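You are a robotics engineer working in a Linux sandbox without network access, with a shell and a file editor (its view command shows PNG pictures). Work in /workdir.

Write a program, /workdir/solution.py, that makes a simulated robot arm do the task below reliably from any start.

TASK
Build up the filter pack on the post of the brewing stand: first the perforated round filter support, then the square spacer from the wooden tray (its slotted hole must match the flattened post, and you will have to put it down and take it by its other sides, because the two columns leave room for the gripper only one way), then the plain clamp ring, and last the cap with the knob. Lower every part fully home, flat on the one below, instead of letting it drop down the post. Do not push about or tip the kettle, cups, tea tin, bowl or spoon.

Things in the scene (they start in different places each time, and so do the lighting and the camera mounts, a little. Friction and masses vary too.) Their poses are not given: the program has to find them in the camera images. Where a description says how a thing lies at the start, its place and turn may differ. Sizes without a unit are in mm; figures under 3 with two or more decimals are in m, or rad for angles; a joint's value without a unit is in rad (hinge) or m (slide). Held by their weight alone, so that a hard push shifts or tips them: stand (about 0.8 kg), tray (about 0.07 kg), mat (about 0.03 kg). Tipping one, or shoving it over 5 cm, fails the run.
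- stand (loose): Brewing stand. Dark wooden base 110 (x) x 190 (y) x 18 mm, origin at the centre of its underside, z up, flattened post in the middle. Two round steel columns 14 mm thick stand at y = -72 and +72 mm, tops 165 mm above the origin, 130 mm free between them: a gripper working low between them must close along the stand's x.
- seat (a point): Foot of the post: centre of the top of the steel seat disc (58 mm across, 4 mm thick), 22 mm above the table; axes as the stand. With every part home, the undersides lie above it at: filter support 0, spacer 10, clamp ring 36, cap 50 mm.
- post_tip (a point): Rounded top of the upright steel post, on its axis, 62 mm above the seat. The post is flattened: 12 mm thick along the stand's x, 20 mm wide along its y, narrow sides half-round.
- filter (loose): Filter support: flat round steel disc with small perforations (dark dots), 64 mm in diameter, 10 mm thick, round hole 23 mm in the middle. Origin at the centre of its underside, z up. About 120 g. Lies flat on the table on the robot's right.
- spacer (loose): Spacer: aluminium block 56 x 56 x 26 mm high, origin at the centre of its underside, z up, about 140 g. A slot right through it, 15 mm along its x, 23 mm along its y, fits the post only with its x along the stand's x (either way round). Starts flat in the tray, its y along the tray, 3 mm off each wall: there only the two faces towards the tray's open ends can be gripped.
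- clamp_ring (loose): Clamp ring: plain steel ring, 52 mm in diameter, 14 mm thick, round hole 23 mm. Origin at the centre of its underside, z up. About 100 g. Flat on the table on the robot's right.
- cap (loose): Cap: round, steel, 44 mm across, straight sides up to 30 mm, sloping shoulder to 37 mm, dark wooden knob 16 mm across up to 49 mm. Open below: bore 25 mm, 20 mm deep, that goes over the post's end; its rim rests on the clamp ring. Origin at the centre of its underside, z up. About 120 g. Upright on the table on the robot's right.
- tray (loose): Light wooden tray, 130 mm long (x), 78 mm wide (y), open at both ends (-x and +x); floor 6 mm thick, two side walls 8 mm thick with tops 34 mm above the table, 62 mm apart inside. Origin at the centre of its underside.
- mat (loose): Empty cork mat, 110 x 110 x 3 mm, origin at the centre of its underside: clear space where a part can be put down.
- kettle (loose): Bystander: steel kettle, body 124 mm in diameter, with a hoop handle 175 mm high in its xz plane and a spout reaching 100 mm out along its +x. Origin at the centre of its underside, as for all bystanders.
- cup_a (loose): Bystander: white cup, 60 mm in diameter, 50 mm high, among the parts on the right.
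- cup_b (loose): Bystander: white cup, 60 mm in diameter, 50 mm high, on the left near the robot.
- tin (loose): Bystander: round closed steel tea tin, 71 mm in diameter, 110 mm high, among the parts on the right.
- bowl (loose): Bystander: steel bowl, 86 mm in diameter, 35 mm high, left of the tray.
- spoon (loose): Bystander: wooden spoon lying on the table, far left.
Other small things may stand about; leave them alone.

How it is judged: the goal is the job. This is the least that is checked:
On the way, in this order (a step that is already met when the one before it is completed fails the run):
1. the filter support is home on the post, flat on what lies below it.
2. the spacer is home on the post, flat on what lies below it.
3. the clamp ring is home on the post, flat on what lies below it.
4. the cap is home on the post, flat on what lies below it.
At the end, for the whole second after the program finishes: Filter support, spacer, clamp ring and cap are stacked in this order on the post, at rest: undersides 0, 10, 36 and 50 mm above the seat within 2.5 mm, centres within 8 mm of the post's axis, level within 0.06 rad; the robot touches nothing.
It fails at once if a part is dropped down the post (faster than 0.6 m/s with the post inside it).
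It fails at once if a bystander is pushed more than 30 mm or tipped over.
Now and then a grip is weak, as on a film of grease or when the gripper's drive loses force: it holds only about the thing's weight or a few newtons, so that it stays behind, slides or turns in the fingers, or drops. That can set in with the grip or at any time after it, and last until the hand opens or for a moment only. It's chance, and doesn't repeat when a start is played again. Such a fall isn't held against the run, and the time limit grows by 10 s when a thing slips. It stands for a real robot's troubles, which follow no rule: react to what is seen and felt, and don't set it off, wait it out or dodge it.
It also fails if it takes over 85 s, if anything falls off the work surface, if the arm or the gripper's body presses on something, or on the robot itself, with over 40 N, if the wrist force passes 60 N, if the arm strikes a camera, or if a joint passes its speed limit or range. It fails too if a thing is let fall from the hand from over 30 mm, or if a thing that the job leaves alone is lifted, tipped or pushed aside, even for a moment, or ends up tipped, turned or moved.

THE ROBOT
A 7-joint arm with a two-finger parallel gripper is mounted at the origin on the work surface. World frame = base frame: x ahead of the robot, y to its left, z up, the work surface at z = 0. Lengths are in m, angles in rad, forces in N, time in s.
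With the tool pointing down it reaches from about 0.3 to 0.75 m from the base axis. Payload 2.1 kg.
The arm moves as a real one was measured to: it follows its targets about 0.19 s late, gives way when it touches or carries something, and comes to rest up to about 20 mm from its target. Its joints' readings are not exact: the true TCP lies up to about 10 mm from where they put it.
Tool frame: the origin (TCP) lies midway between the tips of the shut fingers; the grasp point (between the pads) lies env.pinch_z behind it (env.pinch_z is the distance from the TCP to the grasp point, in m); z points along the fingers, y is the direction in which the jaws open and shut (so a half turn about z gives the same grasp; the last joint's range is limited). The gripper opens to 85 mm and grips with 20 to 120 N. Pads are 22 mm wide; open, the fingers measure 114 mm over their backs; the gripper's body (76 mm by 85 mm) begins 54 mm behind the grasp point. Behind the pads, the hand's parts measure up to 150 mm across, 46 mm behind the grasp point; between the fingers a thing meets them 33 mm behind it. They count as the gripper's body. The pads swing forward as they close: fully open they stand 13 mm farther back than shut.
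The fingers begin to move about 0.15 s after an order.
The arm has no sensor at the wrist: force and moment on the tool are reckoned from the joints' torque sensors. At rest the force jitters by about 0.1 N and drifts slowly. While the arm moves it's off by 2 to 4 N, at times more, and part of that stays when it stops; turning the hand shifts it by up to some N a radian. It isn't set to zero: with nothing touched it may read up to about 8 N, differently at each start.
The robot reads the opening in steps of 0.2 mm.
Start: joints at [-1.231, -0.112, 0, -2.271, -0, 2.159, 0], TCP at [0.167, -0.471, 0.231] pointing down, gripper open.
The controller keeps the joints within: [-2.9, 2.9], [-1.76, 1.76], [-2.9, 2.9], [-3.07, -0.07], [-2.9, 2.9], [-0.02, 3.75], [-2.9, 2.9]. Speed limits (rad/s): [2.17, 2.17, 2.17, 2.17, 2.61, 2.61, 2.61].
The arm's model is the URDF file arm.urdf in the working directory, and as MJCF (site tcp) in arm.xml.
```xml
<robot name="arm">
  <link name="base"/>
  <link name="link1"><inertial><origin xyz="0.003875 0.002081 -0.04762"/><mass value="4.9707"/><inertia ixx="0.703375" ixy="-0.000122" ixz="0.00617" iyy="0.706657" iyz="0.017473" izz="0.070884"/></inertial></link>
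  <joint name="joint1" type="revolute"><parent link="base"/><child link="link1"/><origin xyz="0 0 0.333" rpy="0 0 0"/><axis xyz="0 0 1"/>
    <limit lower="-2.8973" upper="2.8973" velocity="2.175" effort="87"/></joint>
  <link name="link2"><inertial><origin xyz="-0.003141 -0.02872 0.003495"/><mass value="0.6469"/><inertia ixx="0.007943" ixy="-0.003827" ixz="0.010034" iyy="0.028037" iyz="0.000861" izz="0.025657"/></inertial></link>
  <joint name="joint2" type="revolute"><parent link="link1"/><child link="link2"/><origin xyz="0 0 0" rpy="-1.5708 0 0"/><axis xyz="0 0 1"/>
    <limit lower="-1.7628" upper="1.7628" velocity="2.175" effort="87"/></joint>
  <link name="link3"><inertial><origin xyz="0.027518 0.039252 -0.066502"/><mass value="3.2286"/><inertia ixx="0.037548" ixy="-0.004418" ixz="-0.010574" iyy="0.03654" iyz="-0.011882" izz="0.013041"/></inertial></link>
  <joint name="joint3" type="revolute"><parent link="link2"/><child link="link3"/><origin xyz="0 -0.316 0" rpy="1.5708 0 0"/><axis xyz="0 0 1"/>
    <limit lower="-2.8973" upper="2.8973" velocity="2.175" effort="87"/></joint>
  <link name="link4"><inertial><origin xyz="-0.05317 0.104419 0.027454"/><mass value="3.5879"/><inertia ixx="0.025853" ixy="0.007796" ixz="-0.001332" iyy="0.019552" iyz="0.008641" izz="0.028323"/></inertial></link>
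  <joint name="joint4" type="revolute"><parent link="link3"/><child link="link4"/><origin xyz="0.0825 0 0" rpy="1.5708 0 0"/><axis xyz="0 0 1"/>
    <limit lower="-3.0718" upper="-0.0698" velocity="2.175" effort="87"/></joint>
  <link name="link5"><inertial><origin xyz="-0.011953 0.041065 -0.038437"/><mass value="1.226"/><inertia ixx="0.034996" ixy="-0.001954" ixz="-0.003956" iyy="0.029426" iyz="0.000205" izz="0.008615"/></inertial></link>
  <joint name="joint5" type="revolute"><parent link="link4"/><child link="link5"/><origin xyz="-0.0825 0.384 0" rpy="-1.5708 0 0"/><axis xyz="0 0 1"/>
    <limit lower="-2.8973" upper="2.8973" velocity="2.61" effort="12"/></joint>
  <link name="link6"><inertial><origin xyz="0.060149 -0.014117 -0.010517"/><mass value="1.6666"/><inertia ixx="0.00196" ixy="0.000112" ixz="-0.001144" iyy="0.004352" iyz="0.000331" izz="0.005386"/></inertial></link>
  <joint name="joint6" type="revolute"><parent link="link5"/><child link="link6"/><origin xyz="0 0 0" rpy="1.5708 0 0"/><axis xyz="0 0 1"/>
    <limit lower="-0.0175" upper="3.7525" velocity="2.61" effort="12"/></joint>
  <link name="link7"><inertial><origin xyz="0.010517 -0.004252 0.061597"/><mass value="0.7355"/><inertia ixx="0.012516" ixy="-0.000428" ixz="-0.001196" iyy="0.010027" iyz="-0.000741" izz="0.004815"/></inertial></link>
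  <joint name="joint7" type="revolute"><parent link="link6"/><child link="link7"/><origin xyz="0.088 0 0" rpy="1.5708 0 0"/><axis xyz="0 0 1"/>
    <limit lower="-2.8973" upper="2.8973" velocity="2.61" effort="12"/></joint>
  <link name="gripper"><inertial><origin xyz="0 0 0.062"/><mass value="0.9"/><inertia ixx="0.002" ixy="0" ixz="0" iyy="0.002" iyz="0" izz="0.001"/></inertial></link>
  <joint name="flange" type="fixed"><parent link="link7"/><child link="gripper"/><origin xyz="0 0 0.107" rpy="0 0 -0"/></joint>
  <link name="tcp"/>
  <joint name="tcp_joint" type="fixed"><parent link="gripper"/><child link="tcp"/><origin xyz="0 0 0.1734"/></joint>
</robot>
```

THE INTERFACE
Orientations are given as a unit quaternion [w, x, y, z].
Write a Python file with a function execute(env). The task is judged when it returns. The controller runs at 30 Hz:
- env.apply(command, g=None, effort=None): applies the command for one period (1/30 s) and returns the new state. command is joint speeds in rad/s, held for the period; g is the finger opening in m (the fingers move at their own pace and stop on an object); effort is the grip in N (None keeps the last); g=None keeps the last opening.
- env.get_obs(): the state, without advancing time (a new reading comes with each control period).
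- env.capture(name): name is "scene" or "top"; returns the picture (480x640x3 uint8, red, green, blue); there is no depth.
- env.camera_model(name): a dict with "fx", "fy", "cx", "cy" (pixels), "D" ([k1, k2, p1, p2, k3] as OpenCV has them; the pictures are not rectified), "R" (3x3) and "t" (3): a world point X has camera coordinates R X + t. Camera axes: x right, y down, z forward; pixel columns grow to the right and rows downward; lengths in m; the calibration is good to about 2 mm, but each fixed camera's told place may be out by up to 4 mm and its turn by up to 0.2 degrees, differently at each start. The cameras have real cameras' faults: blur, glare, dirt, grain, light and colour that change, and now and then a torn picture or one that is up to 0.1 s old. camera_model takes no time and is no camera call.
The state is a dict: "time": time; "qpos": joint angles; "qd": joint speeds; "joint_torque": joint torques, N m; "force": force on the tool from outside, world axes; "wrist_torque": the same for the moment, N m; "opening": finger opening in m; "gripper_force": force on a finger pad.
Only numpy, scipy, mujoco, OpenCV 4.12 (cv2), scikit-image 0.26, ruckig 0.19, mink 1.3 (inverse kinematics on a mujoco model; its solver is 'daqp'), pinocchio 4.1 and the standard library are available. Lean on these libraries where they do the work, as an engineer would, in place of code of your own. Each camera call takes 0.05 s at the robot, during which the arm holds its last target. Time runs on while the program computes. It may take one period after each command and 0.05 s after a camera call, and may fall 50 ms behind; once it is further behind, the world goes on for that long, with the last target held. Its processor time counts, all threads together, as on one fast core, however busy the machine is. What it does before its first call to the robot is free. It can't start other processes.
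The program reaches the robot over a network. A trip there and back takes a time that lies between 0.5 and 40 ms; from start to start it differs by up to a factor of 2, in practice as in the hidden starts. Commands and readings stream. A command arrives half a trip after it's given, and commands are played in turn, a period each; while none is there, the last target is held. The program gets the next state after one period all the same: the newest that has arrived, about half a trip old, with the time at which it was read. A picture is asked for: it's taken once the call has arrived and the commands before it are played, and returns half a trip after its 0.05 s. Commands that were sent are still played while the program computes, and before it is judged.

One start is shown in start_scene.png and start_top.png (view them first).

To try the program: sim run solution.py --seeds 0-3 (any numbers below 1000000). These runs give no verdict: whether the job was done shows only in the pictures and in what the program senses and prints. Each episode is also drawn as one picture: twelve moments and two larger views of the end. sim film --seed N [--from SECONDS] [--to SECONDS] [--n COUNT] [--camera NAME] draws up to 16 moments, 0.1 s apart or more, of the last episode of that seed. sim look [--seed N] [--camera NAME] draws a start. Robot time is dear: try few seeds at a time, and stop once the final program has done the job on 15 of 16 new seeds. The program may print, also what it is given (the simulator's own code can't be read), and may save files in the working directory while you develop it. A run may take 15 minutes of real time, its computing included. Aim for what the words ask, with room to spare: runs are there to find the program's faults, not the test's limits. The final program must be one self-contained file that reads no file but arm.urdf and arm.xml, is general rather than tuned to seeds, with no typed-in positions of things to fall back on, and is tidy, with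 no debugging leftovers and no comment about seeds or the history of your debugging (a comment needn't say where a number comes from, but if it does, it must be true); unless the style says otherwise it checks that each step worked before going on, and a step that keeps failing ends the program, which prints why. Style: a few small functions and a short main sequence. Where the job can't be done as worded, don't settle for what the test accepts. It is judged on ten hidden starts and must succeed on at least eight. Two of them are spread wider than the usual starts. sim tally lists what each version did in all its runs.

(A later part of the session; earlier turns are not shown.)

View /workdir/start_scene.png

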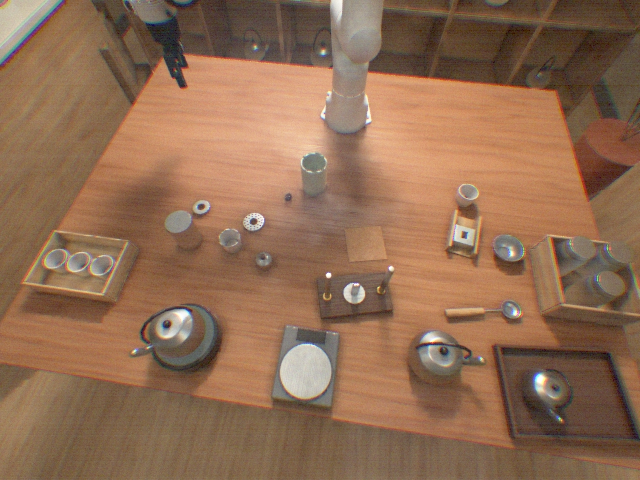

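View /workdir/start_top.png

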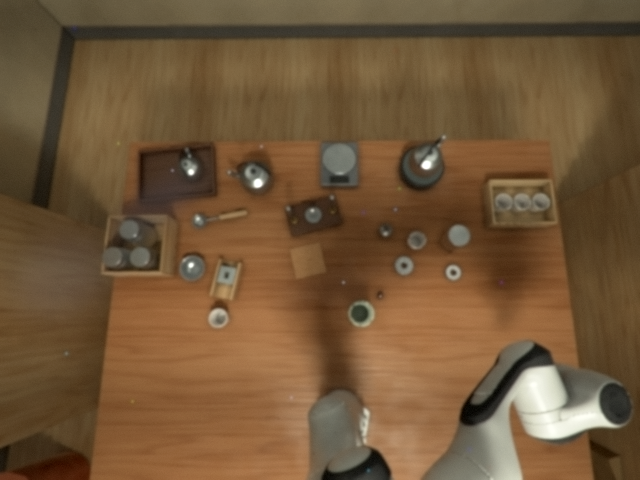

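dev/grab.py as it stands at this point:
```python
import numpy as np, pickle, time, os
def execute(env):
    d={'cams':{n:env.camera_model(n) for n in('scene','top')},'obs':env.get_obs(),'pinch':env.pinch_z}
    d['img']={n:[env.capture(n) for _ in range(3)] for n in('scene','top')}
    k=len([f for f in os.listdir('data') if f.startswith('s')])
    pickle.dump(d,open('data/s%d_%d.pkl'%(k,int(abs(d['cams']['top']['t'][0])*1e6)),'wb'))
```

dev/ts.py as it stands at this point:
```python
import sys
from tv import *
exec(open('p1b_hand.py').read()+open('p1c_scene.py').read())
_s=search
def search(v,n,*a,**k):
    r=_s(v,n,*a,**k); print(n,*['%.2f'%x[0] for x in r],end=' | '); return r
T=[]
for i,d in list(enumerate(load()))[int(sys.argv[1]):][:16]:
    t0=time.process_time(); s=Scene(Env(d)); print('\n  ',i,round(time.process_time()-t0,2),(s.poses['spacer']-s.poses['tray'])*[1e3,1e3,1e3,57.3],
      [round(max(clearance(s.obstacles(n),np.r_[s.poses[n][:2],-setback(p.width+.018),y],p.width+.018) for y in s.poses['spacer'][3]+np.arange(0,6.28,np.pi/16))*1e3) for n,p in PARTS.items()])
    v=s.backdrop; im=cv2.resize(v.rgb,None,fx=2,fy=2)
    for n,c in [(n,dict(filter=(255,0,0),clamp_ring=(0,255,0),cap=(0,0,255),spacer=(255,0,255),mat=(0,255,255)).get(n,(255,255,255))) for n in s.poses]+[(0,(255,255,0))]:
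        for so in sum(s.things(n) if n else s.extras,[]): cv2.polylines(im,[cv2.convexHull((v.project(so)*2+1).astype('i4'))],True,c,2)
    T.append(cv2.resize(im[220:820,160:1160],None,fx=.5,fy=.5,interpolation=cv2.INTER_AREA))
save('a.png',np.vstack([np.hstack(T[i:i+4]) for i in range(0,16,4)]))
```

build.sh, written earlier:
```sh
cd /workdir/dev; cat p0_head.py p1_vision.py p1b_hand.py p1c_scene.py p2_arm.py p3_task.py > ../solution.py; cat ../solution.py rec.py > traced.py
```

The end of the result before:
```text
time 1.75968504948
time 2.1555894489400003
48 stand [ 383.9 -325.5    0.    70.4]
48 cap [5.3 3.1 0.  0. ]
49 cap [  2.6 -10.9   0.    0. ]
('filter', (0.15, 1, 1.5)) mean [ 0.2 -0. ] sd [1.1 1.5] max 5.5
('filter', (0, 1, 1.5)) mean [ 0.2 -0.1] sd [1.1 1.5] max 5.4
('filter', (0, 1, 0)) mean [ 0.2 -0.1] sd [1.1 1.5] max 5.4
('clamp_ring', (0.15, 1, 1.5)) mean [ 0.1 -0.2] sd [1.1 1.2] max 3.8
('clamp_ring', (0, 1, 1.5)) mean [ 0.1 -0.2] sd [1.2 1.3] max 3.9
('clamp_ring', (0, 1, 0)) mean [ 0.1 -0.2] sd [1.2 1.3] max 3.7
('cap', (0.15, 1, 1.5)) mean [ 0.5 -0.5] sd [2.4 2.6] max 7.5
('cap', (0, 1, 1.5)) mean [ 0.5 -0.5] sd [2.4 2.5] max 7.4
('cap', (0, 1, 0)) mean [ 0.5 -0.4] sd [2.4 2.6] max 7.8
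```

```bash
cd /workdir; sh dev/build.sh; sim run dev/traced.py --seeds 209,212 | grep -v drawn; sim run dev/grab.py --seeds 300-331 | tail -1; cd dev; python ts.py 50 | cut -c1-330; cp a.png b.png; python ts.py 66 | cut -c1-330
```

View /workdir/dev/b.png

View /workdir/dev/a.png

```text
seed 209: ran (67.28 s, 3.08 s of it while the program computed)
  peaks (forces smoothed over 0.04 s; joint_speed as a share of its limit): {'wrist_N': 13.17, 'joint_speed': 0.69}
  printed:
    filter is home at 18.3 s
    spacer is home at 37.0 s
    clamp_ring is home at 49.3 s
    cap: the part does not look home; looking again
    Stopping: the cap is nowhere to be seen
    log 1269214 spirals 0
    dips [] post ['0.53', '0.37', '0.01', '-0.32', '-0.29'] fingers ['0.95', '0.83', '0.90', '0.95', '0.89', '0.82'] rejected 0
seed 212: ran (61.0 s, 2.79 s of it while the program computed)
  peaks (forces smoothed over 0.04 s; joint_speed as a share of its limit): {'wrist_N': 12.68, 'joint_speed': 0.69}
  printed:
    filter is home at 17.6 s
    spacer is home at 37.1 s
    clamp_ring is home at 47.6 s
    cap is home at 59.5 s
    log 1892417 spirals 0
    dips [] post ['0.62', '1.44', '0.10', '0.30'] fingers ['0.94', '0.94', '0.91', '0.94', '0.92', '0.92'] rejected 0
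2 run
32 run
stand 0.60 0.47 0.38 0.35 | tray 0.65 0.42 | tin 0.88 0.60 | cup 0.75 | filter 0.90 0.81 0.44 0.37 | clamp_ring 0.92 0.81 0.57 0.37 | cap 0.89 0.66 0.52 0.40 | kettle 0.67 | bowl 0.87 | cup 0.73 | tin 0.45 0.36 | mat 0.74 0.49 0.42 | trinket 0.57 0.54 0.52 0.51 | 
   50 2.08 [-0.5  0.   6.  89.1] [2, 8, 111, 69]
stand 0.53 0.42 0.32 0.30 | tray 0.63 0.53 | tin 0.95 0.68 | cup 0.80 | filter 0.92 0.81 0.57 0.45 | clamp_ring 0.90 0.78 0.62 0.61 | cap 0.90 0.69 0.64 0.51 | kettle 0.78 | bowl 0.97 | cup 0.83 | tin 0.38 0.37 | mat 0.81 0.51 0.45 | trinket 0.79 0.51 0.49 0.44 | 
   51 2.02 [ 0.4 -0.5  6.  91.1] [34, 9, 14, 42]
stand 0.59 0.46 0.40 0.38 | tray 0.74 0.39 | tin 0.95 0.67 | cup 0.81 | filter 0.93 0.81 0.61 0.56 | clamp_ring 0.90 0.80 0.67 0.55 | cap 0.89 0.65 0.51 0.49 | kettle 0.84 | bowl 0.91 | cup 0.63 | tin 0.80 0.40 | mat 0.73 0.44 0.41 | trinket 0.70 0.58 0.43 0.39 | 
   52 1.9 [-0.4 -0.2  6.  89.9] [31, 8, 19, 117]
stand 0.69 0.46 0.43 0.39 | tray 0.62 0.51 | tin 0.81 0.47 | cup 0.73 | filter 0.90 0.82 0.62 0.59 | clamp_ring 0.90 0.75 0.69 0.50 | cap 0.82 0.65 0.48 0.47 | kettle 0.80 | bowl 0.96 | cup 0.80 | tin 0.83 0.48 | mat 0.80 0.47 0.43 | trinket 0.82 0.53 0.52 0.43 | 
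   53 2.0 [-0.6 -0.1  6.  89.2] [5, 9, 29, 25]
stand 0.55 0.51 0.39 0.33 | tray 0.64 0.53 | tin 0.90 0.52 | cup 0.74 | filter 0.94 0.85 0.57 0.42 | clamp_ring 0.89 0.78 0.67 0.37 | cap 0.81 0.67 0.52 0.44 | kettle 0.82 | bowl 0.96 | cup 0.81 | tin 0.59 0.37 | mat 0.79 0.53 0.39 | trinket 0.78 0.54 0.52 0.51 | 
   54 1.92 [ 0.   0.5  6.  89.9] [35, 9, 58, 12]
stand 0.68 0.41 0.39 0.37 | tray 0.65 0.45 | tin 0.90 0.50 | cup 0.82 | filter 0.93 0.85 0.67 0.38 | clamp_ring 0.89 0.79 0.73 0.36 | cap 0.85 0.70 0.54 0.44 | kettle 0.80 | bowl 0.94 | cup 0.75 | tin 0.41 0.34 | mat 0.77 0.50 0.42 | trinket 0.58 0.54 0.53 0.52 | 
   55 1.94 [-0.8 -0.7  6.  89.1] [46, 6, 18, 62]
stand 0.67 0.40 0.38 0.34 | tray 0.66 0.52 | tin 0.89 0.41 | cup 0.81 | filter 0.95 0.82 0.58 0.42 | clamp_ring 0.89 0.82 0.73 0.40 | cap 0.89 0.75 0.49 0.42 | kettle 0.81 | bowl 0.89 | cup 0.72 | tin 0.35 0.33 | mat 0.89 0.49 0.45 | trinket 0.59 0.58 0.56 0.56 | 
   56 2.02 [-0. -0.  6. 90.] [27, 10, 50, 9]
stand 0.70 0.49 0.41 0.40 | tray 0.76 0.53 | tin 0.90 0.53 | cup 0.75 | filter 0.93 0.85 0.57 0.37 | clamp_ring 0.93 0.78 0.70 0.34 | cap 0.89 0.66 0.49 0.45 | kettle 0.82 | bowl 0.96 | cup 0.81 | tin 0.61 0.28 | mat 0.79 0.44 0.41 | trinket 0.82 0.55 0.51 0.48 | 
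   57 2.06 [-0.5 -0.3  6.  91.3] [110, 8, 34, 17]
stand 0.60 0.41 0.41 0.37 | tray 0.68 0.50 | tin 0.84 0.44 | cup 0.75 | filter 0.92 0.86 0.66 0.54 | clamp_ring 0.88 0.77 0.74 0.48 | cap 0.79 0.65 0.53 0.44 | kettle 0.81 | bowl 0.92 | cup 0.73 | tin 0.78 0.38 | mat 0.79 0.51 0.42 | trinket 0.67 0.62 0.55 0.48 | 
   58 2.25 [ 0.7  0.3  6.  90.8] [57, 10, 72, 26]
stand 0.62 0.41 0.35 0.35 | tray 0.79 0.55 | tin 0.95 0.49 | cup 0.73 | filter 0.92 0.81 0.51 0.41 | clamp_ring 0.89 0.77 0.50 0.48 | cap 0.80 0.66 0.46 0.44 | kettle 0.81 | bowl 0.96 | cup 0.90 | tin 0.84 0.53 | mat 0.82 0.53 0.47 | trinket 0.88 0.48 0.46 0.42 | 
   59 2.11 [-0.2  0.1  6.  89.7] [29, 8, 51, 43]
stand 0.57 0.45 0.34 0.34 | tray 0.67 0.45 | tin 0.95 0.58 | cup 0.90 | filter 0.94 0.83 0.55 0.55 | clamp_ring 0.87 0.82 0.68 0.47 | cap 0.89 0.71 0.52 0.42 | kettle 0.82 | bowl 0.95 | cup 0.75 | tin 0.82 0.50 | mat 0.64 0.50 0.42 | trinket 0.83 0.58 0.51 0.46 | 
   60 2.11 [ 0.5 -0.4  6.  90.8] [96, 8, 25, 44]
stand 0.50 0.39 0.34 0.33 | tray 0.72 0.55 | tin 0.92 0.50 | cup 0.84 | filter 0.93 0.86 0.57 0.55 | clamp_ring 0.91 0.77 0.69 0.51 | cap 0.89 0.67 0.52 0.49 | kettle 0.82 | bowl 0.96 | cup 0.83 | tin 0.44 0.43 | mat 0.78 0.50 0.43 | trinket 0.80 0.55 0.52 0.45 | 
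   61 2.23 [-0.4  0.7  6.  91.8] [24, 7, 20, 21]
stand 0.58 0.44 0.38 0.33 | tray 0.78 0.52 | tin 0.93 0.52 | cup 0.80 | filter 0.91 0.84 0.57 0.49 | clamp_ring 0.89 0.75 0.66 0.49 | cap 0.92 0.68 0.53 0.40 | kettle 0.82 | bowl 0.97 | cup 0.87 | tin 0.82 0.38 | mat 0.88 0.50 0.48 | trinket 0.84 0.52 0.50 0.47 | 
   62 2.19 [-0.1 -0.3  6.  89.1] [41, 9, 30, 20]
stand 0.65 0.43 0.41 0.41 | tray 0.66 0.47 | tin 0.95 0.49 | cup 0.73 | filter 0.92 0.81 0.57 0.54 | clamp_ring 0.89 0.79 0.71 0.46 | cap 0.87 0.69 0.56 0.47 | kettle 0.80 | bowl 0.96 | cup 0.79 | tin 0.82 0.44 | mat 0.55 0.44 0.39 | trinket 0.87 0.55 0.51 0.45 | 
   63 2.15 [-0.  -0.1  6.  89.8] [146, 10, 40, 16]
stand 0.66 0.45 0.37 0.37 | tray 0.56 0.51 | tin 0.95 0.63 | cup 0.80 | filter 0.93 0.84 0.55 0.52 | clamp_ring 0.92 0.80 0.68 0.51 | cap 0.88 0.65 0.50 0.46 | kettle 0.81 | bowl 0.88 | cup 0.66 | tin 0.75 0.41 | mat 0.88 0.58 0.44 | trinket 0.79 0.58 0.54 0.53 | 
   64 2.17 [ 2.1 -0.3  6.  89.3] [36, 10, 15, 31]
stand 0.60 0.46 0.35 0.35 | tray 0.73 0.55 | tin 0.91 0.67 | cup 0.77 | filter 0.91 0.84 0.56 0.38 | clamp_ring 0.90 0.75 0.66 0.37 | cap 0.87 0.67 0.43 0.38 | kettle 0.82 | bowl 0.96 | cup 0.81 | tin 0.37 0.35 | mat 0.85 0.44 0.42 | trinket 0.76 0.54 0.48 0.47 | 
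   65 2.08 [-0.1 -0.3  6.  90.8] [21, 8, 23, 61]
stand 0.52 0.42 0.39 0.38 | tray 0.72 0.52 | tin 0.93 0.48 | cup 0.83 | filter 0.94 0.85 0.57 0.54 | clamp_ring 0.92 0.80 0.68 0.52 | cap 0.88 0.69 0.51 0.45 | kettle 0.73 | bowl 0.91 | cup 0.78 | tin 0.76 0.33 | mat 0.89 0.45 0.44 | trinket 0.75 0.57 0.54 0.54 | 
   66 2.2 [ 0.8 -0.   6.  91. ] [60, 7, 58, 16]
stand 0.66 0.48 0.40 0.39 | tray 0.77 0.55 | tin 0.89 0.63 | cup 0.78 | filter 0.93 0.85 0.60 0.57 | clamp_ring 0.92 0.80 0.71 0.49 | cap 0.89 0.71 0.54 0.48 | kettle 0.82 | bowl 0.95 | cup 0.80 | tin 0.75 0.46 | mat 0.79 0.41 0.38 | trinket 0.78 0.53 0.52 0.51 | 
   67 2.23 [-0.2 -0.2  6.  90.6] [34, 9, 31, 16]
stand 0.66 0.39 0.38 0.37 | tray 0.40 0.37 | 
Traceback (most recent call last):
  File "/workdir/dev/ts.py", line 9, in <module>
    t0=time.process_time(); s=Scene(Env(d)); print('\n  ',i,round(time.process_time()-t0,2),(s.poses['spacer']-s.poses['tray'])*[1e3,1e3,1e3,57.3],
                              ~~~~~^^^^^^^^
  File "<string>", line 84, in __init__
  File "<string>", line 138, in find
tv.StepFailed: the tray cannot be seen
```

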